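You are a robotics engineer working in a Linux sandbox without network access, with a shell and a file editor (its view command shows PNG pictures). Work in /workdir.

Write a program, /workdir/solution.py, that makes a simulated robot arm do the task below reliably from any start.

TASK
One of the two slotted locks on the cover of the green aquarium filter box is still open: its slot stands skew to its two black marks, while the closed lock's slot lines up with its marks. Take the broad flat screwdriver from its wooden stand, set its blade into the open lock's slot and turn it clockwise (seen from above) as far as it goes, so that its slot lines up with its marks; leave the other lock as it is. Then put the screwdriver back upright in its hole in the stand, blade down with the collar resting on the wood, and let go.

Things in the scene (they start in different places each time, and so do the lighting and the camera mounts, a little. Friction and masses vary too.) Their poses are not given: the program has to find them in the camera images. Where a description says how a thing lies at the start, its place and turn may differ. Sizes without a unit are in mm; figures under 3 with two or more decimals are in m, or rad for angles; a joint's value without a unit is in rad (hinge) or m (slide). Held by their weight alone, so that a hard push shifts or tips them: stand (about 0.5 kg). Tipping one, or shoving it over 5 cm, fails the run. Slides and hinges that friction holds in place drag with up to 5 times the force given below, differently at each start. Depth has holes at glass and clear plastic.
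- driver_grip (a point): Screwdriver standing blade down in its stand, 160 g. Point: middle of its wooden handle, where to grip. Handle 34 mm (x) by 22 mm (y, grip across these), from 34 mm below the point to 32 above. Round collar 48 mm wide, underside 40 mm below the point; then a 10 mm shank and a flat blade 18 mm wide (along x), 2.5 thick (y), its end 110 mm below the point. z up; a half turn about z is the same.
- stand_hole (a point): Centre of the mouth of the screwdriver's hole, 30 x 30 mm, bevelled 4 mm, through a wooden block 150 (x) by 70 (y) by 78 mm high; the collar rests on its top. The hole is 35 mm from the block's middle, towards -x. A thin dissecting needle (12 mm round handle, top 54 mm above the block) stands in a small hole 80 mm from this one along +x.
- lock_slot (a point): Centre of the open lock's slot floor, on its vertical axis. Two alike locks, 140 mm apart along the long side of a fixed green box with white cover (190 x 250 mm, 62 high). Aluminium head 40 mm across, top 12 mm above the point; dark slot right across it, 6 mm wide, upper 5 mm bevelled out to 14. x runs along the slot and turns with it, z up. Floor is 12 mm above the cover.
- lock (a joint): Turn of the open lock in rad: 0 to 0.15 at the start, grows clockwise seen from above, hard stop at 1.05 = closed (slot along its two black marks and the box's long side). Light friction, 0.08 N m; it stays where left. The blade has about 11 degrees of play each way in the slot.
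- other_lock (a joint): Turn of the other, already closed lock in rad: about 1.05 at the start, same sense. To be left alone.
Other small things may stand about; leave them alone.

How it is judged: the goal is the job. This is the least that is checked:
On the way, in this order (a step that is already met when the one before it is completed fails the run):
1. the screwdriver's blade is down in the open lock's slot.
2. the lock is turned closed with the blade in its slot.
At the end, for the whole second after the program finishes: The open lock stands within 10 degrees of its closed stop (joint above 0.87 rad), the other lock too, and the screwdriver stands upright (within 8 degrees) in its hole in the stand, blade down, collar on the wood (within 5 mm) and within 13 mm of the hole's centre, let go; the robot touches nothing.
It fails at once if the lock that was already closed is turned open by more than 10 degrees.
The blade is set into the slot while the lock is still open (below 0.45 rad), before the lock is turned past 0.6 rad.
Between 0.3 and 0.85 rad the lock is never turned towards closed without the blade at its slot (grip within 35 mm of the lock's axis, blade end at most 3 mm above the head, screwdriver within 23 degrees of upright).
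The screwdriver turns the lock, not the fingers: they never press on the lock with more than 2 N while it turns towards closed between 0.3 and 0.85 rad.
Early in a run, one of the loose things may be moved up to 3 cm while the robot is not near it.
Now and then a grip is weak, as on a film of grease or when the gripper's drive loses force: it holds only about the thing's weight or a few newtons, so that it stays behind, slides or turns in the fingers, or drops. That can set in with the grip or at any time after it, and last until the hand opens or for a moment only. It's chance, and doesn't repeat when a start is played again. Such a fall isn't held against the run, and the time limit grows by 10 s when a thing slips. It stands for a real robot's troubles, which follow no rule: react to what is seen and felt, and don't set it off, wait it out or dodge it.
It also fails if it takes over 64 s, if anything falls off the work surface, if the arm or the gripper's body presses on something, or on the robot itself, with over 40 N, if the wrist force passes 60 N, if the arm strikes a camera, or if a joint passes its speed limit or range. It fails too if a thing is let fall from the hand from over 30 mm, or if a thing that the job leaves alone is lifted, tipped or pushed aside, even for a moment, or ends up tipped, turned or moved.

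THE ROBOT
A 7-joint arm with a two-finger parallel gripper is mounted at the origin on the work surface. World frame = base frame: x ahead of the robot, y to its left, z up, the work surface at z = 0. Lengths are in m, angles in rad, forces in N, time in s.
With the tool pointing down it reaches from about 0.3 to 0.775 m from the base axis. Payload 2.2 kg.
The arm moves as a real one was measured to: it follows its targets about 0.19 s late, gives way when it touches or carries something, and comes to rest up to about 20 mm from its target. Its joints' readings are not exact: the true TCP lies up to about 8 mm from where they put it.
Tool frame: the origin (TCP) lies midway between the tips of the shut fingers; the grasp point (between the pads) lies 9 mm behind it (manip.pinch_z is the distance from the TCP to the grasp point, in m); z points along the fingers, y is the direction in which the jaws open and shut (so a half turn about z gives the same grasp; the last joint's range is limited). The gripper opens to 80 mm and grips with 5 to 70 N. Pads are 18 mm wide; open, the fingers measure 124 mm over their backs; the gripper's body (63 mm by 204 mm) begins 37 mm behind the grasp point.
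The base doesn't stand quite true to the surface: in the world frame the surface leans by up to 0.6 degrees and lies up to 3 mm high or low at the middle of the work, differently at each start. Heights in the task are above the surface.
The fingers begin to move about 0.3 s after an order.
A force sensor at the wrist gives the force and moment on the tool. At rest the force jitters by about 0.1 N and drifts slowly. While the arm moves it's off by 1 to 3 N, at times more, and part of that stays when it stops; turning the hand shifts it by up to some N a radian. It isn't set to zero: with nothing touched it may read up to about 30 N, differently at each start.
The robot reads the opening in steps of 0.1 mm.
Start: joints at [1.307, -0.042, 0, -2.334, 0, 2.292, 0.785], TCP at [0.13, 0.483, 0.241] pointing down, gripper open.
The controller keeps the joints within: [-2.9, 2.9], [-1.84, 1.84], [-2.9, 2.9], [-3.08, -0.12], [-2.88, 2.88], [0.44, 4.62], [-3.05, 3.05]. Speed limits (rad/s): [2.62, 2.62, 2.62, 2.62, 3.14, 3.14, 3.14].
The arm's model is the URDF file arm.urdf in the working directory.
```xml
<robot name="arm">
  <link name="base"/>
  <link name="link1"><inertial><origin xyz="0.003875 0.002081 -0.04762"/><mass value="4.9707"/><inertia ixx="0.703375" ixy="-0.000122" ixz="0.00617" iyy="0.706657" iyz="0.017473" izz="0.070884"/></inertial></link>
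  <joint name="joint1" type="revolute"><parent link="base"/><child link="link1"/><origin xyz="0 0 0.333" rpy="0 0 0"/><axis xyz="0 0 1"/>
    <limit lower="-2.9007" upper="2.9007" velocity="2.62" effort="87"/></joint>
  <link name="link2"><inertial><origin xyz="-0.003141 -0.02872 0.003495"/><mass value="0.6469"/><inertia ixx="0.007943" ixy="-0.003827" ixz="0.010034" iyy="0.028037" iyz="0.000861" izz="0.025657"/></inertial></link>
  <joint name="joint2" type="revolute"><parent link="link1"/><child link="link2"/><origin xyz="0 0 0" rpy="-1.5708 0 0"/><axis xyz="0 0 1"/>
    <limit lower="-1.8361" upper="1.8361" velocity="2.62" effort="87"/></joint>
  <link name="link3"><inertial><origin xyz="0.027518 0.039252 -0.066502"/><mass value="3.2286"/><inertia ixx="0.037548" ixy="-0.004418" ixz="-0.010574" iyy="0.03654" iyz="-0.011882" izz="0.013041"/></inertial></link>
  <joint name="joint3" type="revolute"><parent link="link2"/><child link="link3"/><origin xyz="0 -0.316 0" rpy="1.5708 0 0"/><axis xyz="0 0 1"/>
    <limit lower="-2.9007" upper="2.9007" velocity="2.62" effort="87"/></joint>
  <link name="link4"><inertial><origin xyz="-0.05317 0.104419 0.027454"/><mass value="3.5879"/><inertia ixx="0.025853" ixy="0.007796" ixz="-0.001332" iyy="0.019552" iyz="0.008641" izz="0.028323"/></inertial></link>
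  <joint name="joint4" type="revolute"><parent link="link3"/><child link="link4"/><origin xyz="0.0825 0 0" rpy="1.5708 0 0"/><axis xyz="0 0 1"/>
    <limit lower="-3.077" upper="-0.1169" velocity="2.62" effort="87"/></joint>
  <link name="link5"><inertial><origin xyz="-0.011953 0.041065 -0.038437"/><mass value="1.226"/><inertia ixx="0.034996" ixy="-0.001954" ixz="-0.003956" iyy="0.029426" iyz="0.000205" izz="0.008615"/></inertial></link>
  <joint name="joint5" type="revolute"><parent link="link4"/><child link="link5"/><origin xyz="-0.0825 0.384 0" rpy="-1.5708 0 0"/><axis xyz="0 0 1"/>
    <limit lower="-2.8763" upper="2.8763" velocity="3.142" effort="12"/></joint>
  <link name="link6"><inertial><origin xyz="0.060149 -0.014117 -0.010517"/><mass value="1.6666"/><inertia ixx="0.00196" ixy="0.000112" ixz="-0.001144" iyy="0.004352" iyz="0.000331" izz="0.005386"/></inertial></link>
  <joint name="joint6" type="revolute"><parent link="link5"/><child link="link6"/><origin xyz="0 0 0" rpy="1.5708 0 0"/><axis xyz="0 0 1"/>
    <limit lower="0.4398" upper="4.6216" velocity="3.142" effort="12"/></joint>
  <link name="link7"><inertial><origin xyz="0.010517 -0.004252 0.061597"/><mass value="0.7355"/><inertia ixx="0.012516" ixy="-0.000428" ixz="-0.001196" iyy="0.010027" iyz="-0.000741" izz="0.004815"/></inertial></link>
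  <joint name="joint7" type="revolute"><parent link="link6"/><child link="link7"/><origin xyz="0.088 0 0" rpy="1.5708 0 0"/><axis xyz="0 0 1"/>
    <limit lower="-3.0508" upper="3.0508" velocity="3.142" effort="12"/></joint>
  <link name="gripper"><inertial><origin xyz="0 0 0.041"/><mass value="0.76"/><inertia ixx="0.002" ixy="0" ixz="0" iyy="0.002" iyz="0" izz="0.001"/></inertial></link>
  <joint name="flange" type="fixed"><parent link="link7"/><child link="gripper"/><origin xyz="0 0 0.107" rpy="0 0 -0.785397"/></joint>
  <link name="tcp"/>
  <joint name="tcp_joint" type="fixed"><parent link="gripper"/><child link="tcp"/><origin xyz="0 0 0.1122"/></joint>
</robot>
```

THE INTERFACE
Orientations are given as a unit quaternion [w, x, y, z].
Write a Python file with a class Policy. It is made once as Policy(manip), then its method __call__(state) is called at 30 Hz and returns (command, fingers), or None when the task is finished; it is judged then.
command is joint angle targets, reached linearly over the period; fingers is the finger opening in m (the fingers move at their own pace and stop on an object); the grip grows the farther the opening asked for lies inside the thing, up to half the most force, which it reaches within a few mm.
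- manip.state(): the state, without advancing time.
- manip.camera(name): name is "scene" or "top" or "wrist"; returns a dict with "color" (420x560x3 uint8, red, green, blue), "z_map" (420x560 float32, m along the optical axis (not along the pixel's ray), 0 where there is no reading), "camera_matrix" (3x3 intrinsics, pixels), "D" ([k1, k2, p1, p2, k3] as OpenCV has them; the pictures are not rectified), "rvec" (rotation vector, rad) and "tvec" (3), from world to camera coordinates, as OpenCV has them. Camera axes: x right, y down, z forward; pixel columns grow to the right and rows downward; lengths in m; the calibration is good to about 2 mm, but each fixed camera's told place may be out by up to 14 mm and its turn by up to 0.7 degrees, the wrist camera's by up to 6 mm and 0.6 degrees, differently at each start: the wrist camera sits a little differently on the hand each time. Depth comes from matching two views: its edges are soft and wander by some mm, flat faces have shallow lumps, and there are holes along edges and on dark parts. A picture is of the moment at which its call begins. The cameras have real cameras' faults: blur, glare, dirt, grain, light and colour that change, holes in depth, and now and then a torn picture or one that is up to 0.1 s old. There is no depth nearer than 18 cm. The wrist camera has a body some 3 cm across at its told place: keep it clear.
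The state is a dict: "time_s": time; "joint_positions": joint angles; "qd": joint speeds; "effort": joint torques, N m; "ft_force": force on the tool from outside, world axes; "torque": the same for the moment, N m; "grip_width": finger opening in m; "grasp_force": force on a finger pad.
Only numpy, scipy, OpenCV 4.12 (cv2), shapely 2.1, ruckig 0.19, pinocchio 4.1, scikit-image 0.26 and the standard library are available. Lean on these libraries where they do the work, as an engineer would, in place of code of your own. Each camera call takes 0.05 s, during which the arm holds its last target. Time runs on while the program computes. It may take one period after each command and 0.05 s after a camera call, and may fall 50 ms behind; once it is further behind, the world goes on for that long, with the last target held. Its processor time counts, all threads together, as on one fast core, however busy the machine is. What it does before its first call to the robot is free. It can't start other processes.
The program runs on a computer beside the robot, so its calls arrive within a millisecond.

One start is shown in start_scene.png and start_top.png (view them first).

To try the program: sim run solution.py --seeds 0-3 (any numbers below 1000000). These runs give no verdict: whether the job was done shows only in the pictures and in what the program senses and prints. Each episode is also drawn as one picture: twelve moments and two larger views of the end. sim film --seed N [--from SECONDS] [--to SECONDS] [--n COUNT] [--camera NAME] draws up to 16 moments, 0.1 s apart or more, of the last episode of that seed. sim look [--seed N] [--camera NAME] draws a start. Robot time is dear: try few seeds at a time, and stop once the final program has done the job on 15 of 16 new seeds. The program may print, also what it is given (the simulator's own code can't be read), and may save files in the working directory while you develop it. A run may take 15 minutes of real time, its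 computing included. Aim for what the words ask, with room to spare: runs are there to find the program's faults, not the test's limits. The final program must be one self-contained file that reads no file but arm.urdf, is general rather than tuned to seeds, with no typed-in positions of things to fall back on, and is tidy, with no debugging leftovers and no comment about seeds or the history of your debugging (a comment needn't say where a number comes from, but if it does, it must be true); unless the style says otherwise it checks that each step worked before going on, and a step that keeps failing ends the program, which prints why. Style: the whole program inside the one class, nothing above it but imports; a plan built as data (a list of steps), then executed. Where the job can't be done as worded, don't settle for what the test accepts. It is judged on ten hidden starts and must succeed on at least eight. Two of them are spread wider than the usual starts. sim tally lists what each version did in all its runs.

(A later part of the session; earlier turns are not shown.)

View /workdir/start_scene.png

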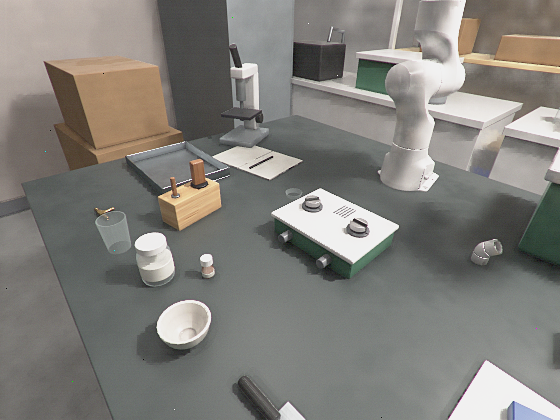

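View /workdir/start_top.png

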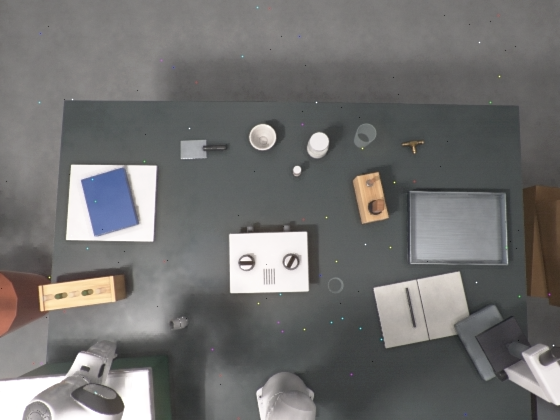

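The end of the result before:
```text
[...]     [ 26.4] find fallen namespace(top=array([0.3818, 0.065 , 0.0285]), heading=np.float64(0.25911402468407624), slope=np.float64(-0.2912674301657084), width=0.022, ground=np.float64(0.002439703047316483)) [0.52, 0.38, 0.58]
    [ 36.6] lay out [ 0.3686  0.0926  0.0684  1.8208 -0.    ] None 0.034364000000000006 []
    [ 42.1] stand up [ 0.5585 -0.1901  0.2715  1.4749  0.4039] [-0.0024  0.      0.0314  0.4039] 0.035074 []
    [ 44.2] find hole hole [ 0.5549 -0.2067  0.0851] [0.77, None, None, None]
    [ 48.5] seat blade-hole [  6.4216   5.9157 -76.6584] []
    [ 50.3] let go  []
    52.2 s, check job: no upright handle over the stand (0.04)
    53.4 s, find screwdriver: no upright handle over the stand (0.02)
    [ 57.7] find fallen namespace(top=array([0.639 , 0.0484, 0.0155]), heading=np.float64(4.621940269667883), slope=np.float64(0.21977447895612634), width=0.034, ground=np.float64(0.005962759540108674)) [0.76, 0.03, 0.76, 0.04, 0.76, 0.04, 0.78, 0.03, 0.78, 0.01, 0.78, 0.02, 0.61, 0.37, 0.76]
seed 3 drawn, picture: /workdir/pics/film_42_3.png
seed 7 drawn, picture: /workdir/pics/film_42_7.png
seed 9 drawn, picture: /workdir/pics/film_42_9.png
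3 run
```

```bash
cd /workdir && cat solution.py | sed -n 1,520p
```

```bash
cd /workdir && cat solution.py | sed -n 520,1030p
```

View /workdir/pics/film_42_9.png

```text
from collections import Counter, deque, namedtuple
from types import SimpleNamespace

import cv2
import numpy as np
import pinocchio as pin
import ruckig
from scipy.optimize import least_squares
from scipy.spatial.transform import Rotation


class Policy:
    """Closes the filter box's open lock with the screwdriver and puts the screwdriver back.

    A hand pose is [x, y, z, yaw, pitch] of the TCP, fingers down at pitch 0. Steps are
    generators that yield once per control period and raise Fault when their check fails.
    """

    DT = 1 / 30

    # Sizes from the task, in m and rad.
    COVER, COVER_HEIGHT = (0.250, 0.190), 0.062
    LOCK_SPACING, HEAD_RADIUS, HEAD_HEIGHT = 0.140, 0.020, 0.024
    SLOT_DEPTH, SLOT_MOUTH, LOCK_TRAVEL, BLADE_PLAY = 0.012, 0.014, 1.05, np.radians(11)
    BLOCK, BLOCK_HEIGHT, HOLE_OFFSET = (0.150, 0.070), 0.078, 0.035
    HANDLE, SHANK, TOP_TO_COLLAR, TOP_TO_BLADE = (0.034, 0.022), 0.010, 0.072, 0.142
    # The collar's rim and the blade's half width as they appear in the wrist camera's depth.
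    RIM_LEVEL, RIM_RADIUS, BLADE_REACH = 0.0665, 0.0237, 0.0068

    # Choices for the motion.
    TRAVEL_HEIGHT = 0.27
    GRIP_BELOW_TOP = 0.028  # where the pads go on the handle
    OPEN, SHUT = 0.064, 0.0
    FIRM_FORCE = 25.0  # less on a pad counts as a weak grip
    OVERTURN = 0.35  # how far past its expected place the lock's stop is sought
    SLANT = np.radians(50)  # of the hand, to pick up a lying screwdriver
    # Speed and acceleration limits, each as (across, up and down, turning).
    FAST = ((0.45, 0.30, 1.9), (1.0, 1.0, 5.0))
    CARRY = ((0.35, 0.20, 1.6), (0.8, 0.7, 4.0))
    NEAR = ((0.06, 0.09, 0.8), (0.3, 0.4, 3.0))
    TURN = ((0.02, 0.02, 0.8), (0.3, 0.3, 3.0))
    TOUCH = ((0.02, 0.02, 0.25), (0.3, 0.3, 3.0))

    # The arm as fitted to its torque readings: springs and dampers at the joints and at the
    # flange pull it towards its targets, against dry friction.
    JOINT_SPRING, FLANGE_SPRING = np.diag([40, 30, 50, 25, 35, 25, 10]), np.diag([400] * 3 + [15] * 3)
    JOINT_DAMPER, FLANGE_DAMPER = np.diag([4, 6, 5, 5, 3, 2, 1]), np.diag([37] * 3 + [2] * 3)
    FRICTION = np.array([0.78, 1.15, 0.72, 0.95, 0.75, 0.75, 0.45])

    # Points in the hand's frame: on the gripper's body, the fingers, the camera and the wrist; and on
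    # the patch of table taken up by the fingers and a lying screwdriver.
    HAND_POINTS = np.vstack([np.mgrid[-32:32:5j, -102:102:15j, -116:-46:5j].reshape(3, -1).T,
                             np.mgrid[-9:9:2j, -45:45:4j, -25:-25:1j].reshape(3, -1).T,
                             np.mgrid[57:87:3j, -23:7:3j, -108:-78:3j].reshape(3, -1).T,
                             np.mgrid[-55:55:6j, -55:55:6j, -280:-130:8j].reshape(3, -1).T]) / 1000
    LYING_POINTS = np.mgrid[-50:125:14j, -60:60:9j, 0:0:1j].reshape(3, -1).T / 1000

    class Fault(Exception):
        """A step's check failed; `resume` names the step to go on from, if not the plan's."""

        def __init__(self, reason, resume=None):
            super().__init__(reason)
            self.resume = resume

    def __init__(self, manip):
        cv2.setNumThreads(1)
        self.manip = manip
        self.model = pin.buildModelFromUrdf("arm.urdf")
        self.data = self.model.createData()
        self.tcp, self.flange = self.model.getFrameId("tcp"), self.model.getFrameId("gripper")
        self.program = self.state = None
        self.rays = {}  # each camera's undistorted pixel rays
        self.mount_fix = np.eye(4)  # correction of the wrist camera's told mount, in the hand's frame
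        self.table = self.clutter = self.box = self.lock = self.stand = self.handle = self.lying = None
        self.held, self.held_width = None, 0.0  # the screwdriver in the hand, see held_matrix
        self.slipped = False  # the present grip has been weak
        self.lost_at = None  # where the screwdriver left the hand, until it is seen in its stand again
        self.lock_closed = False

        def lock_open():
            return not self.lock_closed

        def fallen():
            return self.lost_at is not None

        # A step runs if `needed`; after a fault the plan goes on from `fallback`, up to `tries` times.
        Step = namedtuple("Step", "name action fallback tries needed", defaults=[lambda: True])
        self.plan = [
            Step("survey", self.survey, "survey", 4),
            Step("read locks", self.read_locks, "read locks", 3),
            Step("find screwdriver", self.find_screwdriver, "find screwdriver", 4),
            Step("grip", self.grip, "find screwdriver", 4),
            Step("lift", self.lift, "find hole", 5),
            Step("set blade", self.set_blade, "set blade", 4, lock_open),
            Step("renew grip", self.renew_grip, "renew grip", 3, lambda: lock_open() and self.slipped),
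            Step("turn", self.turn, "renew grip", 4, lock_open),
            Step("withdraw", self.withdraw, "set blade", 4, lock_open),
            Step("find fallen", self.find_fallen, "find fallen", 2, fallen),
            Step("lay out", self.lay_out, "find fallen", 3, fallen),
            Step("stand up", self.stand_up, "find fallen", 3, fallen),
            Step("find hole", self.find_hole, "find hole", 3),
            Step("seat", self.seat, "find hole", 4),
            Step("let go", self.let_go, "let go", 2),
            Step("check job", self.check_job, "find screwdriver", 5),
        ]

    # ---------------------------------------------------------------- execution

    def __call__(self, state):
        self.state = state
        if self.program is None:
            self.start_tracking()
            self.program = self.execute()
        try:
            next(self.program)
        except StopIteration:
            return None
        return self.track(), self.fingers

    def execute(self):
        """Run the plan, watching the grip and the arm in every period."""
        names = [step.name for step in self.plan]
        faults = Counter()
        index = 0
        while index < len(self.plan):
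            step = self.plan[index]
            index += 1
            if not step.needed():
                continue
            try:
                for _ in step.action():
                    yield
                    self.feel_grip()
                    if np.abs(self.history[0] - self.state["joint_positions"]).max() > 0.3:
                        print(f"Giving up in '{step.name}': the arm does not follow its targets.")
                        return
            except self.Fault as fault:
                faults[step.name] += 1
                print(f"{self.state['time_s']:.1f} s, {step.name}: {fault}")
                if faults[step.name] >= step.tries:
                    print(f"Giving up: '{step.name}' failed {step.tries} times.")
                    return
                index = names.index(fault.resume or step.fallback)
                yield
        print("Done: the lock is closed and the screwdriver is back in its stand.")

    def feel_grip(self):
        if self.held is None:
            return
        if self.state["grip_width"] < 0.6 * self.held_width:
            self.held, self.lost_at = None, self.hand()[:2, 3]
            over_hole = np.linalg.norm(self.lost_at - self.hole()[:2]) < 0.1
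            raise self.Fault("the screwdriver is no longer in the hand",
                             "find screwdriver" if over_hole else "find fallen")
        if self.state["grasp_force"] < self.FIRM_FORCE:
            self.note_slip("the fingers have lost force")
        if self.state["grip_width"] > self.held_width + 0.005:
            self.note_slip("the handle has pried the fingers open")

    def note_slip(self, sign):
        if not self.slipped:
            print(f"{self.state['time_s']:.1f} s, weak grip on the screwdriver: {sign}")
        self.slipped = True

    # ---------------------------------------------------------------- steps

    def survey(self):
        """Find the box and the stand roughly, in the top camera's depth."""
        view = self.look("top")
        middle = np.array([0.53, 0.0])
        table = self.fit_plane(view, middle, 0.4, 0.0, (0.04, 0.015, 0.008))
        found = []
        for size, height, above in ((self.COVER, self.COVER_HEIGHT, 0.035),
                                    (self.BLOCK, self.BLOCK_HEIGHT, 0.085)):
            plane = self.shifted(table, middle, height)
            heights = self.heights(view, plane, 0.6, 0.005)
            evidence = 2.0 * ((heights > -0.014) & (heights < above)) - np.isfinite(heights)
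            xy, yaw, score = self.match([(evidence, self.rectangle(size, 0.02))], plane, 0.005,
                                        np.radians(np.arange(0, 180, 5)))
            if score < 0.45:
                raise self.Fault(f"no {size[0]} x {size[1]} m top in the top camera ({score:.2f})")
            found.append(SimpleNamespace(plane=self.shifted(plane, xy), yaw=yaw))
            yield
        self.box, self.stand = found
        self.clutter = self.map_clutter(view, table)

    def read_locks(self):
        """See both locks with the hand turned two ways, calibrate the wrist camera from the
        difference, and pick the open lock."""
        xy = self.box.plane.point[:2]
        if np.linalg.norm(self.goal[:2] - xy) > 0.1:
            yield from self.move(self.raised(0.05), self.FAST)
        sights = []
        for side in (1, -1):
            yaw = self.middle_yaw(xy) + side * np.pi / 2
            yield from self.move([*xy, self.TRAVEL_HEIGHT - 0.02, yaw, 0], self.FAST)
            yield from self.rest()
            view = self.look("wrist")
            plane, yaw = self.fit_top(view, self.box, self.COVER, 0.02, 0.002)
            yield
            locks = []
            for end in (-1, 1):
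                guess = plane.point[:2] + end * self.LOCK_SPACING / 2 * self.heading(yaw)
                locks.append(self.fit_lock(view, self.shifted(plane, guess, self.HEAD_HEIGHT)))
                yield
            sights.append((view, plane.normal, locks))
        heads, normal = self.calibrate(sights)
        span = heads[1] - heads[0]
        if abs(np.linalg.norm(span) - self.LOCK_SPACING) > 0.006:
            raise self.Fault(f"the locks seem {np.linalg.norm(span):.3f} m apart")
        closed = np.arctan2(span[1], span[0])
        skews = np.array([[self.half_turn(lock.yaw - closed) for lock in locks] for _, _, locks in sights])
        which = np.argmax(np.abs(skews).sum(axis=0))
        if np.abs(skews[:, 1 - which]).max() > 0.25 or np.abs(skews[:, which] - self.LOCK_TRAVEL).max() > 0.45:
            raise self.Fault(f"not one open and one closed slot: skews {skews.round(2).tolist()}")
        self.lock = SimpleNamespace(plane=SimpleNamespace(point=heads[which], normal=normal),
                                    foot=heads[which] - self.SLOT_DEPTH * normal,
                                    closed=closed, skew=skews[:, which].mean())
        self.table = self.shifted(self.lock.plane, xy, -self.HEAD_HEIGHT - self.COVER_HEIGHT)
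        top_camera_error = heads.mean(axis=0)[:2] - xy
        self.clutter.corner += top_camera_error
        self.stand.plane = self.shifted(self.table, self.stand.plane.point[:2] + top_camera_error, self.BLOCK_HEIGHT)

    def find_screwdriver(self):
        self.fingers, self.free = self.OPEN, True
        yield from self.rise(self.FAST)
        xy = self.stand.plane.point[:2]
        yaw = self.reachable_yaw(self.stand.yaw, xy, self.goal[3])
        yield from self.move([*(xy - 0.015 * self.heading(yaw)), self.TRAVEL_HEIGHT, yaw, 0], self.FAST)
        yield from self.rest()
        try:
            yield from self.persist(self.see_screwdriver)
        except self.Fault as fault:
            raise self.Fault(fault, None if self.lost_at is None else "find fallen")

    def grip(self):
        top = self.handle.point
        yaw = self.reachable_yaw(self.handle.yaw, top, self.goal[3])
        yield from self.move([*top[:2], top[2] + 0.025, yaw, 0], self.CARRY)
        yield from self.settle(0.003)
        yield from self.move(self.grip_pose(top, yaw), self.NEAR)
        yield from self.settle(0.0015)
        yield from self.close_on(top, -self.stand.plane.normal)
        if self.slipped or abs(self.held_width - self.HANDLE[1]) > 0.004:
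            yield from self.release()
            raise self.Fault("the fingers did not shut firmly on the handle's flats")

    def lift(self):
        for height, limits in ((self.goal[2] + 0.03, self.NEAR), (self.TRAVEL_HEIGHT, self.CARRY)):
            for _ in self.move(self.raised(height - self.goal[2]), limits):
                yield
                if self.slipped and self.blade_end()[2] < self.hole()[2] - 0.01:
                    raise self.Fault("putting the screwdriver down to grip it anew", "seat")
            self.free = True
        yield from self.rest()
        yield from self.see_grip()
        if self.slipped:
            raise self.Fault("putting the screwdriver back to grip it anew", "seat")

    def set_blade(self):
        lock = self.lock
        sweep = lock.skew + self.BLADE_PLAY + self.OVERTURN
        yaw = self.reachable_yaw(lock.closed + lock.skew, lock.foot, self.goal[3], sweep)
        yield from self.move(self.lock_viewpoint(yaw), self.CARRY)
        yield from self.rest()
        yield from self.persist(self.see_lock)
        if self.lock_closed:
            return
        yield from self.see_grip()
        yaw += self.half_turn(lock.closed + lock.skew - yaw)
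        yield from self.move(self.blade_at(lock.plane.point + [0, 0, 0.006], yaw), self.CARRY)
        yield from self.settle(0.0015)
        touched = yield from self.press(0.045)
        yield from self.see_grip(lock.foot)
        gap = self.blade_end()[2] - lock.foot[2]
        if not touched or abs(gap) > 0.006:
            yield from self.back_off()
            raise self.Fault(f"the blade stopped {gap * 1000:.0f} mm above the slot's floor")
        lock.stop = yaw - lock.skew - self.BLADE_PLAY

    def renew_grip(self):
        """After a slip, grip anew while the screwdriver stands in the slot between the fingers."""
        foot, normal, yaw = self.lock.foot, self.lock.plane.normal, self.goal[3]
        top = foot + self.TOP_TO_BLADE * normal
        yield from self.glide(self.blade_at(foot - [0, 0, 0.002], yaw), self.NEAR)
        yield from self.rest()
        yield from self.release(0.012)
        yield from self.move(self.grip_pose(top, yaw), self.NEAR)
        yield from self.settle(0.002)
        yield from self.close_on(top, -normal)
        if self.slipped:
            raise self.Fault("the fingers did not shut firmly")
        yield from self.see_grip(foot)
        self.slipped = False

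    def turn(self):
        """Turn clockwise, the last part slowly until the stop is felt, then take the load off."""
        end = self.blade_end(self.pose_matrix(self.goal))
        if self.goal[3] > self.lock.stop:
            yield from self.twist(self.blade_at(end, self.lock.stop), self.TURN, 0.7)
            yield from self.rest()
        if not self.slipped:
            yield from self.twist(self.blade_at(end, self.lock.stop - self.OVERTURN), self.TOUCH, 0.2)
        yield from self.glide(self.blade_at(end, self.hand_yaw() + 1.3 * self.BLADE_PLAY), self.TURN)
        yield from self.rest()
        yield from self.see_grip(self.lock.foot)
        if self.slipped:
            raise self.Fault("the grip gave way")

    def withdraw(self):
        """Lift the blade out and see whether the slot lines up with its marks."""
        for _ in self.back_off():
            yield
            if self.slipped:
                raise self.Fault("setting the blade down to grip anew", "renew grip")
        yield from self.move(self.lock_viewpoint(self.goal[3]), self.CARRY)
        yield from self.rest()
        yield from self.persist(self.see_lock)
        if not self.lock_closed:
            raise self.Fault(f"the slot is still {np.degrees(self.lock.skew):.0f} degrees from its marks")

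    def find_fallen(self):
        """Find the screwdriver lying on the table or on the box, first from afar, then closely."""
        if self.held is not None:
            raise self.Fault("the screwdriver is still in the hand, with no safe place to let it go")
        self.fingers, self.free = self.OPEN, True
        yield from self.rise(self.FAST)
        reach = np.linalg.norm(self.lost_at)
        xy = self.lost_at * np.clip(reach, 0.38, 0.65) / reach
        yield from self.move([*xy, 0.38, self.middle_yaw(xy), 0], self.FAST)
        yield from self.rest()
        view, sights = self.look("wrist"), []
        for lift in (0.0, self.COVER_HEIGHT):
            ground = self.shifted(self.table, xy, lift)
            sights.append(self.fit_lying(view, ground, 0.3, 0.003, np.radians(np.arange(0, 360, 6))))
            yield
        ground, heading, score = max(sights, key=lambda sight: sight[2])
        xy = ground.point[:2]
        if score < 0.45 or not 0.3 < np.linalg.norm(xy) < 0.75:
            raise self.Fault("the screwdriver is not to be seen lying flat within reach")
        yaw = self.reachable_yaw(heading, xy, self.goal[3] + self.full_turn(heading - self.goal[3]))
        yield from self.move([*(xy - 0.03 * self.heading(yaw)), ground.point[2] + 0.2, yaw, 0], self.FAST)
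        yield from self.rest()
        view = self.look("wrist")
        ground, heading, score = self.fit_lying(view, ground, 0.11, 0.0015, heading + np.radians(np.arange(-15, 16, 2)))
        yield
        # The handle's upper face gives the slope of the axis, and its height tells which side is up.
        end = ground.point[:2] - self.TOP_TO_BLADE / 2 * self.heading(heading)
        along, beside = ((view.points[..., :2] - end) @ self.heading(heading + turn) for turn in (0, np.pi / 2))
        face = (np.abs(along - 0.033) < 0.024) & (np.abs(beside) < 0.007)
        if score < 0.5 or face.sum() < 100:
            raise self.Fault("what lies there does not look like the screwdriver")
        slope, height = np.polyfit(along[face], view.points[face, 2], 1)
        thickness, width = sorted(self.HANDLE, key=lambda side: abs(height - ground.point[2] - side))
        self.lying = SimpleNamespace(top=np.array([*end, height - thickness / 2]), heading=heading,
                                     slope=np.arctan(slope), width=width, ground=ground.point[2])

    def lay_out(self):
        """Pick the lying screwdriver from above and lay it where there is room for a slanted hand."""
        lying = self.lying
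        places = ((0.035, lying.width), (0.048, lying.width), (0.095, self.SHANK), (0.112, self.SHANK))
        grips = [(self.lying_grip(self.goal[3], 0, along, higher), width)
                 for higher in (0, 0.003) for along, width in places]
        grip, width = max(grips, key=lambda grip: min(self.clearance(grip[0], self.HAND_POINTS), 0.004))
        if self.clearance(grip, self.HAND_POINTS) < -0.003:
            raise self.Fault("there is no room for the hand where the screwdriver lies")
        spot = self.clear_spot(grip[:2])
        spot[:2] += ((grip[:2] - lying.top[:2]) @ self.heading(lying.heading) - 0.035) * self.heading(spot[3])
        yield from self.pick_lying(grip, width)
        middle = self.middle_yaw(spot)
        yaw = middle + self.full_turn(grip[3] + spot[3] - lying.heading - middle)
        height = self.shifted(self.table, spot[:2]).point[2] + grip[2] - lying.ground
        if (yield from self.probe(self.raised(0.18 - self.goal[2]), self.CARRY, 20.0)):
            raise self.Fault("the screwdriver is caught under something")
        yield from self.move([*spot[:2], 0.18, yaw, 0], self.CARRY)
        yield from self.move([*spot[:2], height + 0.012, yaw, 0], self.CARRY)
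        yield from self.rest()
        if not (yield from self.press(0.03)):
            raise self.Fault("the table was not felt")
        lying.top, lying.heading = (self.hand() @ self.held_matrix(self.held))[:3, 3], spot[3]
        yield from self.release()
        yield from self.move([*spot[:2], height + 0.06, yaw, 0], self.FAST)

    def stand_up(self):
        """Grip the lying screwdriver at a slant and swing it upright. The hand leans across the
        arm's plane, for leaning outwards would line up the wrist's joints."""
        grip = self.lying_grip(self.lying.heading, -self.SLANT, 0.032, 0.003)
        yield from self.move([*self.goal[:3], grip[3], 0], self.FAST)
        yield from self.pick_lying(grip, self.lying.width)
        hole = self.hole()
        seated = hole - [0, 0, self.TOP_TO_BLADE - self.TOP_TO_COLLAR]
        across = np.arctan2(hole[1], hole[0]) + np.pi / 2

        def merit(yaw):
            room = self.clearance(self.blade_at(seated, yaw), self.HAND_POINTS)
            over_needle = max(0, np.cos(yaw - self.stand.yaw) - 0.2)
            return min(room, 0.012) - over_needle - 0.002 * abs(yaw - across)

        yaw = max(across + np.radians([0, 15, -15, 30, -30]), key=merit)
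        yield from self.move(self.raised(0.22 - self.goal[2]), self.FAST)
        yield from self.move(self.hole_viewpoint(yaw), self.CARRY)

    def find_hole(self):
        slanted = self.held[3] > self.SLANT / 1.5
        yaw = self.goal[3] if slanted else self.reachable_yaw(self.stand.yaw, self.hole(), self.goal[3])
        above = self.hole_viewpoint(yaw)
        if above[2] - self.goal[2] > 0.02:
            yield from self.move(self.raised(above[2] - self.goal[2]), self.CARRY)
        yield from self.move(above, self.CARRY)
        yield from self.rest()
        view = self.look("wrist")
        self.stand.plane, self.stand.yaw = self.fit_top(view, self.stand, self.BLOCK, 0.045, 0.0015)
        yield
        if slanted:
            self.held[3] = self.fit_slant(view)
        else:
            yield from self.see_grip()

    def seat(self):
        hole, yaw = self.hole(), self.goal[3]
        seated = hole[2] - (self.TOP_TO_BLADE - self.TOP_TO_COLLAR)
        if self.blade_end()[2] > hole[2] - 0.005:
            yield from self.move(self.blade_at(hole + [0, 0, 0.015], yaw), self.CARRY)
            yield from self.settle(0.002)
        else:
            yield from self.rest()
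        touched = yield from self.probe(self.blade_at([*hole[:2], seated + 0.008], yaw), self.NEAR, 5.0)
        if not touched:
            touched = yield from self.press(0.03)
        gap = self.blade_end()[2] - seated
        if gap > 0.025 or not (touched or self.slipped):
            yield from self.back_off()
            raise self.Fault(f"the collar stopped {gap * 1000:.0f} mm above the wood")

    def let_go(self):
        yield from self.release()
        yield from self.rise(self.FAST)

    def check_job(self):
        self.fingers = self.OPEN
        yield from self.move([*self.goal[:4], 0], self.CARRY)
        yield from self.rest()
        yield from self.persist(self.see_screwdriver)
        if not self.lock_closed:
            raise self.Fault("the lock is still open", "grip")
        off = np.linalg.norm((self.handle.point - self.hole())[:2])
        if off > 0.010:
            raise self.Fault(f"the screwdriver stands {off * 1000:.0f} mm off the hole's centre", "grip")

    # ---------------------------------------------------------------- perception

    def persist(self, measure):
        """Give a measurement up to three pictures, as one may be torn or dazzled."""
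        for _ in range(2):
            try:
                return measure()
            except self.Fault:
                yield
        return measure()

    def see_lock(self):
        """Measure the slot's skew anew, and refine where the lock is."""
        lock = self.lock
        seen = self.fit_lock(self.look("wrist"), lock.plane)
        lock.plane.point = (lock.plane.point + seen.point) / 2
        lock.foot = lock.plane.point - self.SLOT_DEPTH * lock.plane.normal
        lock.skew = self.half_turn(seen.yaw - lock.closed)
        self.lock_closed = abs(lock.skew) < np.radians(5)

    def see_screwdriver(self):
        """Measure the stand and the top of the handle standing in it."""
        view = self.look("wrist")
        plane, yaw = self.fit_top(view, self.stand, self.BLOCK, 0.045, 0.0015)
        level = self.shifted(plane, plane.point[:2], self.TOP_TO_COLLAR)
        evidence = self.on_plane(self.heights(view, level, 0.075, 0.001))
        xy, handle_yaw, score = self.match([(evidence, self.rectangle(self.HANDLE, 0.006))], level, 0.001,
                                           yaw + np.radians(np.arange(-90, 90, 3)))
        self.stand.plane, self.stand.yaw = plane, yaw
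        if score < 0.5:
            raise self.Fault(f"no upright handle over the stand ({score:.2f})")
        if (xy - plane.point[:2]) @ self.heading(yaw) > 0:
            self.stand.yaw += np.pi
        self.handle, self.lost_at = SimpleNamespace(point=self.shifted(level, xy).point, yaw=handle_yaw), None

    def see_grip(self, foot=None):
        """Check how the screwdriver sits in the fingers, and note it if it has moved in them.
        `foot` is where its blade stands, if it does not hang free."""
        probes = np.array([[0, 0, self.TOP_TO_COLLAR, 1], [0, 0, self.TOP_TO_BLADE, 1]]).T
        fits = []
        for _ in range(3):
            fit = self.fit_held(self.look("wrist"), foot)
            yield
            if fit is not None:
                fits.append(fit)
                moved = (self.held_matrix(fit) - self.held_matrix(self.held)) @ probes
                if np.all(np.linalg.norm(moved, axis=0) < [0.005, 0.007]):
                    return
        if len(fits) > 1:
            self.held = np.median(fits, axis=0)
            self.note_slip("it has moved in the fingers")

    def fit_held(self, view, foot):
        """The screwdriver's place in the hand, from its collar and its blade's end; None if unseen."""
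        camera = SimpleNamespace(image=view.image, pose=np.linalg.solve(view.hand, view.pose))
        collar = self.fit_collar(camera)
        if collar is None:
            return None
        eye, pads = camera.pose[:3, 3], np.array([0, 0, -self.manip.pinch_z])
        length = self.TOP_TO_BLADE - self.RIM_LEVEL
        points = cv2.transform(view.points, np.linalg.inv(view.hand)[:3]).reshape(-1, 3)
        blade = points[np.all(np.abs(points) < [0.05, 0.006, 0.15], axis=1)] - eye
        if foot is not None:
            pivot = np.arctan2(np.linalg.solve(view.hand, [*foot, 1])[0] - collar[0], length)
        elif len(blade) > 8:
            # The blade's front corner lies on the foremost ray that meets the blade.
            slope = np.sort(blade[:, 0] / blade[:, 2])[-2]
            pivots = np.arange(-0.6, 0.6, 0.002)
            corners = collar - eye + Rotation.from_euler("y", pivots[:, None]).apply([self.BLADE_REACH, 0, length])
            pivot = pivots[np.abs(corners[:, 0] / corners[:, 2] - slope).argmin()]
        else:
```

```text
        else:
            pivot = np.arctan2(collar[0] - self.held[0], collar[2] - pads[2])
        x, _, z = Rotation.from_euler("y", -pivot).apply(collar - pads)
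        return np.array([x, 0.0, self.RIM_LEVEL - z, pivot]) if abs(x) < 0.02 else None

    def fit_slant(self, view):
        """Pivot of the screwdriver held at a slant: all of it is too near for depth, so the hole in
        the depth ends where the blade does."""
        pivots = self.held[3] + np.arange(-0.2, 0.2, 0.005)
        probes = np.mgrid[0:0:1j, -0.002:0.002:5j, -0.006:0.006:12j].reshape(3, -1).T
        ends = np.c_[probes + [0, 0, self.TOP_TO_BLADE], np.ones(len(probes))]
        points = np.array([ends @ (view.hand @ self.held_matrix([*self.held[:3], pivot]))[:3].T for pivot in pivots])
        blind = cv2.remap(np.float32(view.image["z_map"] == 0), self.project(view, points), None, cv2.INTER_LINEAR)
        contrast = blind @ -np.sign(probes[:, 2]) / (len(probes) / 2)
        if contrast.max() < 0.3:
            raise self.Fault("the blade's end is not where it should be")
        return pivots[contrast.argmax()]

    def fit_collar(self, camera):
        """Centre of the held collar in the hand's frame. Too near for depth, it shows as a hole."""
        blind = cv2.morphologyEx((camera.image["z_map"] == 0).astype(np.uint8), cv2.MORPH_OPEN, np.ones((5, 5)))
        inside = cv2.distanceTransform(blind, cv2.DIST_L2, 3) - cv2.distanceTransform(1 - blind, cv2.DIST_L2, 3)
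        misfit = np.abs(np.clip(inside, -6, 3))
        finger_row = int(self.project(camera, np.array([0.012, 0, 0]))[1])
        misfit[finger_row:] = np.nan
        angles = np.linspace(-1.75, 1.75, 35)
        rim = Rotation.from_euler("y", self.held[3]).apply(self.RIM_RADIUS * np.c_[self.heading(angles).T, 0 * angles])
        centre = np.array([0, 0, 0.042])
        for grid in (np.mgrid[-24:24.1:1, 0:1, -26:26.1:2], np.mgrid[-3:3.1:0.25, -1.5:1.6:0.5, -5:5.1:0.5]):
            centres = centre + grid.reshape(3, -1).T / 1000
            pixels = self.project(camera, centres[:, None] + rim)
            values = cv2.remap(misfit, pixels, None, cv2.INTER_LINEAR, borderValue=np.nan)
            costs = (np.nansum(values, axis=1) + 10) / (np.isfinite(values).sum(axis=1) + 1)
            centre = centres[costs.argmin()]
        return centre if costs.min() < 2.2 else None

    def hole(self):
        plane = self.stand.plane
        return self.shifted(plane, plane.point[:2] - self.HOLE_OFFSET * self.heading(self.stand.yaw)).point

    def look(self, name):
        """Take a picture, with the camera's pose and every pixel's point in the world."""
        image = self.manip.camera(name)
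        hand = self.hand(self.manip.state())
        pose = np.eye(4)
        pose[:3, :3], pose[:3, 3] = Rotation.from_rotvec(image["rvec"]).as_matrix(), image["tvec"]
        pose = np.linalg.inv(pose)
        if name == "wrist":
            pose = hand @ self.mount_fix @ np.linalg.solve(hand, pose)
        if name not in self.rays:
            rows, columns = image["z_map"].shape
            pixels = np.dstack(np.meshgrid(np.arange(columns), np.arange(rows))).astype(np.float32)
            rays = cv2.undistortPoints(pixels.reshape(-1, 1, 2), image["camera_matrix"], image["D"])
            self.rays[name] = cv2.convertPointsToHomogeneous(rays).reshape(rows, columns, 3)
        depth = np.where(image["z_map"] > 0, image["z_map"], np.float32("nan"))
        points = cv2.transform(self.rays[name] * depth[..., None], pose[:3])
        grey = cv2.cvtColor(image["color"], cv2.COLOR_RGB2GRAY).astype(np.float32)
        return SimpleNamespace(image=image, pose=pose, hand=hand, points=points, grey=grey)

    def calibrate(self, sights):
        """Shift and tilt the wrist camera's mount until the views agree on the lock heads and the
        cover's normal; returns those."""
        def correction(x):
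            fix = np.eye(4)
            fix[:3, :3], fix[:2, 3] = Rotation.from_rotvec([*x[2:], 0]).as_matrix(), x[:2]
            return fix

        def features(x):
            rows = []
            for view, normal, locks in sights:
                seen = np.array([[*locks[0].point, 1], [*locks[1].point, 1], [*normal, 0]])
                rows.append((view.hand @ correction(x) @ np.linalg.solve(view.hand, seen.T))[:3].T)
            return np.array(rows)

        fit = least_squares(lambda x: np.diff(features(x), axis=0).ravel(), np.zeros(4))
        if np.abs(fit.x[:2]).max() > 0.015 or np.abs(fit.fun).max() > 0.004:
            raise self.Fault("the two views of the locks disagree")
        self.mount_fix = correction(fit.x) @ self.mount_fix
        mean = features(fit.x).mean(axis=0)
        return mean[:2], mean[2]

    def fit_top(self, view, guess, size, slack, cell):
        """Plane (through its middle) and yaw of a rectangular top within `slack` of the guess."""
        xy, height = guess.plane.point[:2], guess.plane.point[2]
        plane = self.fit_plane(view, xy, size[0] / 2, height, (0.03, 0.005, 0.0025))
        evidence = self.on_plane(self.heights(view, plane, np.hypot(*size) / 2 + 0.012 + slack, cell))
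        xy, yaw, score = self.match([(evidence, self.rectangle(size, 0.008))], plane, cell,
                                    guess.yaw + np.radians(np.arange(-21, 22, 3)))
        if score < 0.3:
            raise self.Fault(f"no {size[0]} x {size[1]} m top under the wrist camera ({score:.2f})")
        return self.shifted(plane, xy), yaw

    def fit_lock(self, view, plane):
        """Centre and slot direction of the lock head whose top is near the plane's point."""
        cell, half = 0.001, 0.034
        relief = self.on_plane(self.heights(view, plane, half, cell))
        grey = self.rectify(view, view.grey, plane, half, cell)
        dark, bright = np.nanpercentile(grey, [10, 70])
        shade = np.nan_to_num(np.clip(2 * (grey - dark) / (bright - dark + 10) - 1, -1, 1))

        def head(rim, half_slot):
            def shape(u, v):
                radius = np.hypot(u, v) - self.HEAD_RADIUS
                return np.maximum(radius, half_slot - np.abs(v)), radius - rim
            return shape, self.HEAD_RADIUS + 0.005

        xy, yaw, score = self.match([(relief, head(0.004, 0.005)), (shade, head(0.0, self.SLOT_MOUTH / 2))],
                                    plane, cell, np.radians(np.arange(0, 180, 4)))
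        if score < 0.35:
            raise self.Fault(f"no slotted head where a lock should be ({score:.2f})")
        return SimpleNamespace(point=self.shifted(plane, xy).point, yaw=yaw)

    def fit_lying(self, view, ground, half, cell, headings):
        """The screwdriver lying on the ground plane: the plane with its point under the
        screwdriver's middle, the heading of the blade, and the score."""
        def shape(u, v):
            parts = ((-0.038, 0.033, 0.015), (-0.002, 0.005, 0.023), (0.036, 0.035, 0.005))  # handle, collar, shank
            distance = np.min([np.maximum(np.abs(u - at) - length, np.abs(v) - width)
                               for at, length, width in parts], axis=0)
            return distance, distance - 0.009

        level = self.shifted(ground, ground.point[:2], 0.03)
        heights = self.heights(view, level, half, cell)
        evidence = (np.abs(heights - 0.005) < 0.02).astype(np.float32) - (heights <= -0.015)
        xy, heading, score = self.match([(evidence, (shape, 0.085))], level, cell, headings)
        return self.shifted(ground, xy), heading, score

    def map_clutter(self, view, table):
        """Heights of the things on the table. Gaps in the depth may be glass: wide ones a tumbler."""
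        half, cell = 0.6, 0.005
        heights = self.heights(view, self.shifted(table, table.point[:2], self.COVER_HEIGHT), half, cell)
        gaps = np.isnan(heights).astype(np.uint8)
        heights = cv2.medianBlur(np.nan_to_num(heights + self.COVER_HEIGHT, nan=0.018), 3) - 0.003
        heights[cv2.morphologyEx(gaps, cv2.MORPH_OPEN, np.ones((8, 8))) > 0] = 0.12
        heights[heights < 0.009] = 0
        return SimpleNamespace(heights=cv2.dilate(heights, np.ones((3, 3))), corner=table.point[:2] - half, cell=cell)

    def fit_plane(self, view, xy, radius, height, tolerances):
        """The nearly level plane that most points around `xy` and near `height` lie on."""
        points = view.points[::3, ::3].reshape(-1, 3).astype(float)
        points = points[(np.linalg.norm(points[:, :2] - xy, axis=1) < radius)
                        & (np.abs(points[:, 2] - height) < tolerances[0])]
        if len(points) < 100:
            raise self.Fault("too little depth on the surface")
        terms = np.c_[points[:, :2] - xy, np.ones(len(points))]
        weights = np.array([0, 0, np.median(points[:, 2])])
        for tolerance in (*tolerances[1:], tolerances[-1]):
            near = np.abs(points[:, 2] - terms @ weights) < tolerance
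            weights = np.linalg.lstsq(terms[near], points[near, 2], rcond=None)[0]
        normal = np.array([-weights[0], -weights[1], 1])
        return SimpleNamespace(point=np.array([*xy, weights[2]]), normal=normal / np.linalg.norm(normal))

    @staticmethod
    def shifted(plane, xy, lift=0.0):
        """The plane raised by `lift`, with its point moved to `xy`."""
        z = plane.point[2] + lift - (xy - plane.point[:2]) @ plane.normal[:2] / plane.normal[2]
        return SimpleNamespace(point=np.array([*xy, z]), normal=plane.normal)

    @staticmethod
    def project(view, points):
        """Pixels of world points."""
        local = (points - view.pose[:3, 3]) @ view.pose[:3, :3]
        x, y = local[..., 0] / local[..., 2], local[..., 1] / local[..., 2]
        k1, k2, p1, p2, k3 = view.image["D"]
        r2 = np.minimum(x * x + y * y, 1.5)
        gain = 1 + r2 * (k1 + r2 * (k2 + r2 * k3))
        bent = np.stack([x * gain + 2 * p1 * x * y + p2 * (r2 + 2 * x * x),
                         y * gain + 2 * p2 * x * y + p1 * (r2 + 2 * y * y)], axis=-1)
        matrix = view.image["camera_matrix"]
        return (bent * np.diag(matrix)[:2] + matrix[:2, 2]).astype(np.float32)

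    def rectify(self, view, picture, plane, half, cell):
        """The picture laid onto a square of the plane; rows run along x, columns along y."""
        count = round(half / cell)
        x, y = np.mgrid[-count:count + 1, -count:count + 1] * cell
        z = -(x * plane.normal[0] + y * plane.normal[1]) / plane.normal[2]
        pixels = self.project(view, plane.point + np.dstack([x, y, z]))
        return cv2.remap(picture, pixels, None, cv2.INTER_NEAREST, borderValue=np.nan)

    def heights(self, view, plane, half, cell):
        """Height over the plane of what is seen through each of its cells; NaN without depth."""
        heights = cv2.transform(view.points, np.array([[*plane.normal, -plane.normal @ plane.point]]))
        return self.rectify(view, heights, plane, half, cell)

    @staticmethod
    def on_plane(heights):
        """+1 where the plane is a surface, -1 where one sees through it, 0 where hidden."""
        return (np.abs(heights) < 0.005).astype(np.float32) - (heights <= -0.005)

    @staticmethod
    def rectangle(size, rim):
        def shape(u, v):
            distance = np.maximum(np.abs(u) - size[0] / 2, np.abs(v) - size[1] / 2)
            return distance, distance - rim
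        return shape, np.hypot(size[0] / 2 + rim, size[1] / 2 + rim)

    @staticmethod
    def match(layers, plane, cell, yaws):
        """Best place, yaw and score (at most 1) of templates in maps of evidence.

        A template is (shape, reach); shape(u, v) gives the signed distances to the part that
        should be +1 and to the outline around it, within which the rest should be -1.
        """
        count = int(np.ceil(max(reach for _, (_, reach) in layers) / cell))
        x, y = np.mgrid[-count:count + 1, -count:count + 1].astype(np.float32) * cell
        maps = [cv2.GaussianBlur(evidence.astype(np.float32), (0, 0), 1.0) for evidence, _ in layers]
        scores = []
        for yaw in yaws:
            c, s = float(np.cos(yaw)), float(np.sin(yaw))
            total = 0
            for evidence, (_, (shape, _)) in zip(maps, layers):
                inner, outer = (np.clip(0.5 - d / cell, 0, 1) for d in shape(c * x + s * y, c * y - s * x))
                kernel = inner / inner.sum() - (outer - inner) / (outer - inner).sum()
                total = total + cv2.matchTemplate(evidence, kernel.astype(np.float32), cv2.TM_CCORR)
            scores.append(total / (2 * len(layers)))
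        scores = np.array(scores)
        best = np.unravel_index(scores.argmax(), scores.shape)
        peak = np.array(best, float)
        for axis in range(3):
            if 0 < best[axis] < scores.shape[axis] - 1:
                line = scores[best[:axis] + (slice(best[axis] - 1, best[axis] + 2),) + best[axis + 1:]]
                peak[axis] += (line[2] - line[0]) / (2 * (2 * line[1] - line[0] - line[2]) + 1e-9)
        xy = plane.point[:2] + (peak[1:] - (np.array(scores.shape[1:]) - 1) / 2) * cell
        return xy, np.interp(peak[0], np.arange(len(yaws)), yaws), scores[best]

    # ---------------------------------------------------------------- geometry

    @staticmethod
    def heading(yaw):
        return np.array([np.cos(yaw), np.sin(yaw)])

    @staticmethod
    def half_turn(angle):
        """The angle between two lines, in [-pi/2, pi/2)."""
        return (angle + np.pi / 2) % np.pi - np.pi / 2

    @staticmethod
    def full_turn(angle):
        return (angle + np.pi) % (2 * np.pi) - np.pi

    @staticmethod
    def middle_yaw(xy):
        """The hand's yaw over `xy` with the last joint in the middle of its range."""
        return np.arctan2(xy[1], xy[0]) + np.pi / 4

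    def reachable_yaw(self, line, xy, near, sweep=0.0):
        """The yaw along `line` closest to `near` from which the hand can turn `sweep` clockwise."""
        middle = self.middle_yaw(xy)
        yaws = middle + self.half_turn(line - middle) + np.pi * np.array([-1, 0, 1])
        return min((yaw for yaw in yaws if sweep - 2.75 < yaw - middle < 2.75), key=lambda yaw: abs(yaw - near))

    @staticmethod
    def pose_matrix(pose):
        matrix = np.eye(4)
        matrix[:3, :3] = Rotation.from_euler("ZYX", [pose[3], pose[4], np.pi]).as_matrix()
        matrix[:3, 3] = pose[:3]
        return matrix

    def forward(self, joints):
        pin.framesForwardKinematics(self.model, self.data, np.asarray(joints, float))
        return self.data.oMf[self.tcp].homogeneous.copy()

    def inverse(self, pose, joints):
        """Joints for the pose, near the given ones and with the third left as it is."""
        target, joints, used = self.pose_matrix(pose), joints.copy(), [0, 1, 3, 4, 5, 6]
        for _ in range(10):
            now = self.forward(joints)
            error = np.r_[target[:3, 3] - now[:3, 3], pin.log3(target[:3, :3] @ now[:3, :3].T)]
            if np.abs(error).max() < 1e-6:
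                break
            jacobian = pin.computeFrameJacobian(self.model, self.data, joints, self.tcp,
                                                pin.LOCAL_WORLD_ALIGNED)[:, used]
            joints[used] += np.linalg.solve(jacobian.T @ jacobian + 1e-4 * np.eye(6), jacobian.T @ error)
        return joints

    def hand(self, state=None):
        return self.forward((state or self.state)["joint_positions"])

    def hand_yaw(self):
        jaws = self.hand()[:, 1]
        return self.goal[3] + self.half_turn(np.arctan2(jaws[0], -jaws[1]) - self.goal[3])

    def raised(self, height):
        return self.goal + [0, 0, height, 0, 0]

    def grip_pose(self, top, yaw):
        return np.array([*top[:2], top[2] - self.GRIP_BELOW_TOP - self.manip.pinch_z, yaw, 0])

    def lock_viewpoint(self, yaw):
        """A hand pose from which the camera sees the lock past the held screwdriver."""
        return self.blade_at(self.lock.plane.point + [0, 0, 0.075], yaw)

    def hole_viewpoint(self, yaw):
        """A hand pose from which the camera sees the hole past the held screwdriver."""
        ahead = 0.08 * np.tan(self.held[3]) - 0.015
        return self.blade_at(self.hole() + [*(ahead * self.heading(yaw)), 0.085], yaw)

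    def lying_axis(self):
        slope = self.lying.slope
        return np.array([*(np.cos(slope) * self.heading(self.lying.heading)), np.sin(slope)])

    def lying_grip(self, yaw, pitch, along, higher):
        """The hand pose with the pads on the lying screwdriver, `along` its axis from the handle's
        top and `higher` than that axis."""
        pose = np.array([0, 0, 0, yaw + self.half_turn(self.lying.heading - yaw), pitch])
        pads = self.lying.top + along * self.lying_axis() + [0, 0, higher]
        pose[:3] = pads + self.manip.pinch_z * self.pose_matrix(pose)[:3, 2]
        return pose

    def clear_spot(self, near):
        """The nearest slanted hand pose on the table with room for it and the lying screwdriver."""
        spots = [np.array([*(radius * self.heading(bearing)), 0, bearing + np.pi / 2, -self.SLANT])
                 for radius in np.arange(0.38, 0.67, 0.02) for bearing in np.arange(-0.8, 0.8, 0.05)]
        for spot in sorted(spots, key=lambda spot: np.linalg.norm(spot[:2] - near)):
            spot[2] = self.shifted(self.table, spot[:2]).point[2] + 0.01
            if min(self.clearance([*spot[:4], 0], self.LYING_POINTS), self.clearance(spot, self.HAND_POINTS)) > 0:
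                return spot
        raise self.Fault("there is no clear place on the table")

    def clearance(self, pose, points):
        """How far points of the hand's frame stay above the things on the table, at the least."""
        matrix = self.pose_matrix(pose)
        points = points @ matrix[:3, :3].T + matrix[:3, 3]
        cells = np.round((points[:, :2] - self.clutter.corner) / self.clutter.cell).astype(int)
        below = self.clutter.heights[tuple(np.clip(cells, 0, len(self.clutter.heights) - 1).T)]
        return np.min((points - self.table.point) @ self.table.normal - below)

    def held_matrix(self, held):
        """The screwdriver in the hand's frame, from [x, y, top above the pads, pivot about y]. Its
        own frame has the origin on the handle's top and z towards the blade."""
        matrix = np.eye(4)
        matrix[:3, :3] = Rotation.from_rotvec([0, held[3], 0]).as_matrix()
        matrix[:3, 3] = matrix[:3, :3] @ [held[0], held[1], -held[2]] - [0, 0, self.manip.pinch_z]
        return matrix

    def blade_end(self, hand=None):
        hand = self.hand() if hand is None else hand
        return (hand @ self.held_matrix(self.held) @ [0, 0, self.TOP_TO_BLADE, 1])[:3]

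    def blade_at(self, point, yaw):
        """The hand pose that holds the screwdriver upright with the blade's end at the point."""
        pose = np.array([0, 0, 0, yaw, self.held[3]])
        pose[:3] = point - self.blade_end(self.pose_matrix(pose))
        return pose

    # ---------------------------------------------------------------- motion

    def start_tracking(self):
        hand = self.hand()
        self.goal = np.array([*hand[:3, 3], np.arctan2(hand[1, 0], hand[0, 0]), 0])
        self.joints = np.array(self.state["joint_positions"], float)
        self.history = deque([self.joints] * 5, maxlen=5)
        self.trim, self.push = np.zeros(7), np.zeros(7)
        self.fingers, self.free = self.state["grip_width"], True

    def track(self):
        """Joint targets that lead the goal pose by the torques the motion needs; while the hand
        is free of contact, a trim integrates away what error is left."""
        self.joints = self.inverse(self.goal, self.joints)
        self.history.append(self.joints)
        past = np.array(self.history)
        speed = (past[-1] - past[-2]) / self.DT
        acceleration = np.clip((past[-1] - 2 * past[-2] + past[-3]) / self.DT ** 2, -6, 6)
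        jacobian = pin.computeFrameJacobian(self.model, self.data, self.joints, self.flange, pin.LOCAL_WORLD_ALIGNED)
        spring = self.JOINT_SPRING + jacobian.T @ self.FLANGE_SPRING @ jacobian
        damper = self.JOINT_DAMPER + jacobian.T @ self.FLANGE_DAMPER @ jacobian
        error = (past[-5] - self.state["joint_positions"]) * self.free / (1 + (np.abs(speed).max() / 0.4) ** 2)
        self.trim = np.clip(self.trim + 1.5 * spring @ error * self.DT, -4, 4)
        self.push = np.clip(self.push + (speed + 2.0 * error) * self.DT / 0.002, -1, 1)
        torque = (damper @ speed + pin.crba(self.model, self.data, self.joints) @ acceleration
                  + 0.8 * self.FRICTION * self.push + self.trim)
        return np.clip(past[-2] + np.linalg.solve(spring, torque) + 0.3 * error,
                       self.model.lowerPositionLimit + 0.03, self.model.upperPositionLimit - 0.03)

    def glide(self, pose, limits):
        """Lead the goal to the pose along a straight line."""
        request = ruckig.InputParameter(5)
        request.current_position, request.target_position = list(self.goal), list(pose)
        speed, acceleration = np.array(limits)[:, [0, 0, 1, 2, 2]]
        request.max_velocity, request.max_acceleration, request.max_jerk = speed, acceleration, 6 * acceleration
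        request.synchronization = ruckig.Synchronization.Phase
        path = ruckig.Trajectory(5)
        ruckig.Ruckig(5).calculate(request, path)
        time, pace = 0.0, 1.0
        while time < path.duration:
            time = min(time + pace * self.DT, path.duration)
            self.goal = np.array(path.at_time(time)[0])
            yield
            # Ease off wherever the line asks too much speed of a joint.
            share = np.max(np.abs(self.history[-1] - self.history[-2]) / self.DT / self.model.velocityLimit)
            pace = min(1.0, pace * np.clip(0.75 / max(share, 0.01), 0.5, 1.1))

    def probe(self, pose, limits, force):
        """Move to the pose; stop and return True if the wrist force changes by `force` on the way.
        The change is taken over half a second, as the sensor's zero wanders."""
        recent, felt = deque([self.state["ft_force"]], maxlen=15), 0
        for _ in self.glide(pose, limits):
            yield
            felt = felt + 1 if np.linalg.norm(self.state["ft_force"] - recent[0]) > force else 0
            recent.append(self.state["ft_force"])
            if felt >= 2:
                self.goal[:3] = self.hand()[:3, 3]
                return True
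        return False

    def move(self, pose, limits):
        """Move to the pose, through what should be free space."""
        if (yield from self.probe(pose, limits, 10.0)):
            yield from self.back_off()
            raise self.Fault("the hand or the screwdriver ran into something")

    def twist(self, pose, limits, torque):
        """Turn to the pose, unless the torque about z grows by `torque` or the grip gives way."""
        zero, felt = self.state["torque"][2], 0
        for _ in self.glide(pose, limits):
            yield
            felt = felt + 1 if self.state["torque"][2] - zero > torque else 0
            if felt >= 2 or self.slipped:
                return

    def rise(self, limits):
        yield from self.move(self.raised(max(0, self.TRAVEL_HEIGHT - self.goal[2])), limits)

    def press(self, depth):
        """Sink slowly by up to `depth`; True once something holds the screwdriver up, and then stay
        lightly pressed on that."""
        zero, lowest, touched = self.state["ft_force"][2], self.goal[2] - depth, False
        while not touched and self.goal[2] > lowest:
            self.goal[2] -= self.TOUCH[0][1] * self.DT
            yield
            load, lag = self.state["ft_force"][2] - zero, self.hand()[2, 3] - self.goal[2]
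            self.free = self.free and load < 2.0 and lag < 0.0055
            touched = load > 5.0 or (load > 2.0 and lag > 0.009)
        self.free = False
        yield from self.glide(self.raised(max(0, self.hand()[2, 3] - 0.004 - self.goal[2])), self.TOUCH)
        yield from self.rest()
        return touched

    def back_off(self):
        yield from self.glide(self.raised(self.hand()[2, 3] - self.goal[2] + 0.025), self.NEAR)
        self.free = True

    def close_on(self, top, axis):
        """Shut the fingers on the screwdriver, given its handle's top and the direction of its blade."""
        self.free = False
        yield from self.set_fingers(self.SHUT)
        if self.state["grip_width"] < self.SHANK / 2:
            raise self.Fault("the fingers shut on nothing", "find screwdriver")
        hand = self.hand()
        pivot = np.arctan2(hand[:3, 0] @ axis, hand[:3, 2] @ axis)
        from_pads = np.linalg.solve(hand, [*top, 1])[:3] + [0, 0, self.manip.pinch_z]
        x, _, z = Rotation.from_euler("y", -pivot).apply(from_pads)
        self.held, self.held_width = np.array([x, 0.0, -z, pivot]), self.state["grip_width"]
        self.slipped = self.state["grasp_force"] < self.FIRM_FORCE

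    def release(self, by=0.03):
        self.held = None
        yield from self.set_fingers(self.state["grip_width"] + by)
        if self.state["grip_width"] < self.fingers - 0.005:
            raise self.Fault("the fingers did not open")
        self.free = True

    def pick_lying(self, pose, width):
        self.fingers = width + 0.018
        yield from self.move(pose + [0, 0, 0.055, 0, 0], self.CARRY)
        yield from self.settle(0.003)
        yield from self.probe(pose, self.NEAR, 5.0)
        yield from self.settle(0.002)
        if self.goal[2] - pose[2] > 0.005:
            raise self.Fault("something is in the hand's way")
        yield from self.close_on(self.lying.top, self.lying_axis())
        if self.slipped:
            yield from self.release()
            raise self.Fault("the fingers did not shut firmly")
        self.free = True

    def rest(self):
        """Wait for the arm to stand still."""
        still = 0
        for tick in range(30):
            yield
            still = still + 1 if np.abs(self.state["qd"]).max() < 0.025 else 0
            if tick >= 4 and still >= 3:
                return

    def settle(self, tolerance):
        """Wait, for a limited time, until the hand and a point below it are where they should be."""
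        probes = np.array([[0, 0, 0, 1], [0, 0, 0.1, 1]]).T
        good = 0
        for _ in range(45):
            yield
            error = np.linalg.norm((self.hand() - self.pose_matrix(self.goal)) @ probes, axis=0).max()
            good = good + 1 if error < tolerance else 0
            if good >= 3:
                return

    def set_fingers(self, opening):
        self.fingers = opening
        widths = deque(maxlen=4)
        for tick in range(45):
            yield
            widths.append(self.state["grip_width"])
            if tick > 14 and np.ptp(widths) < 0.0003:
                return
```

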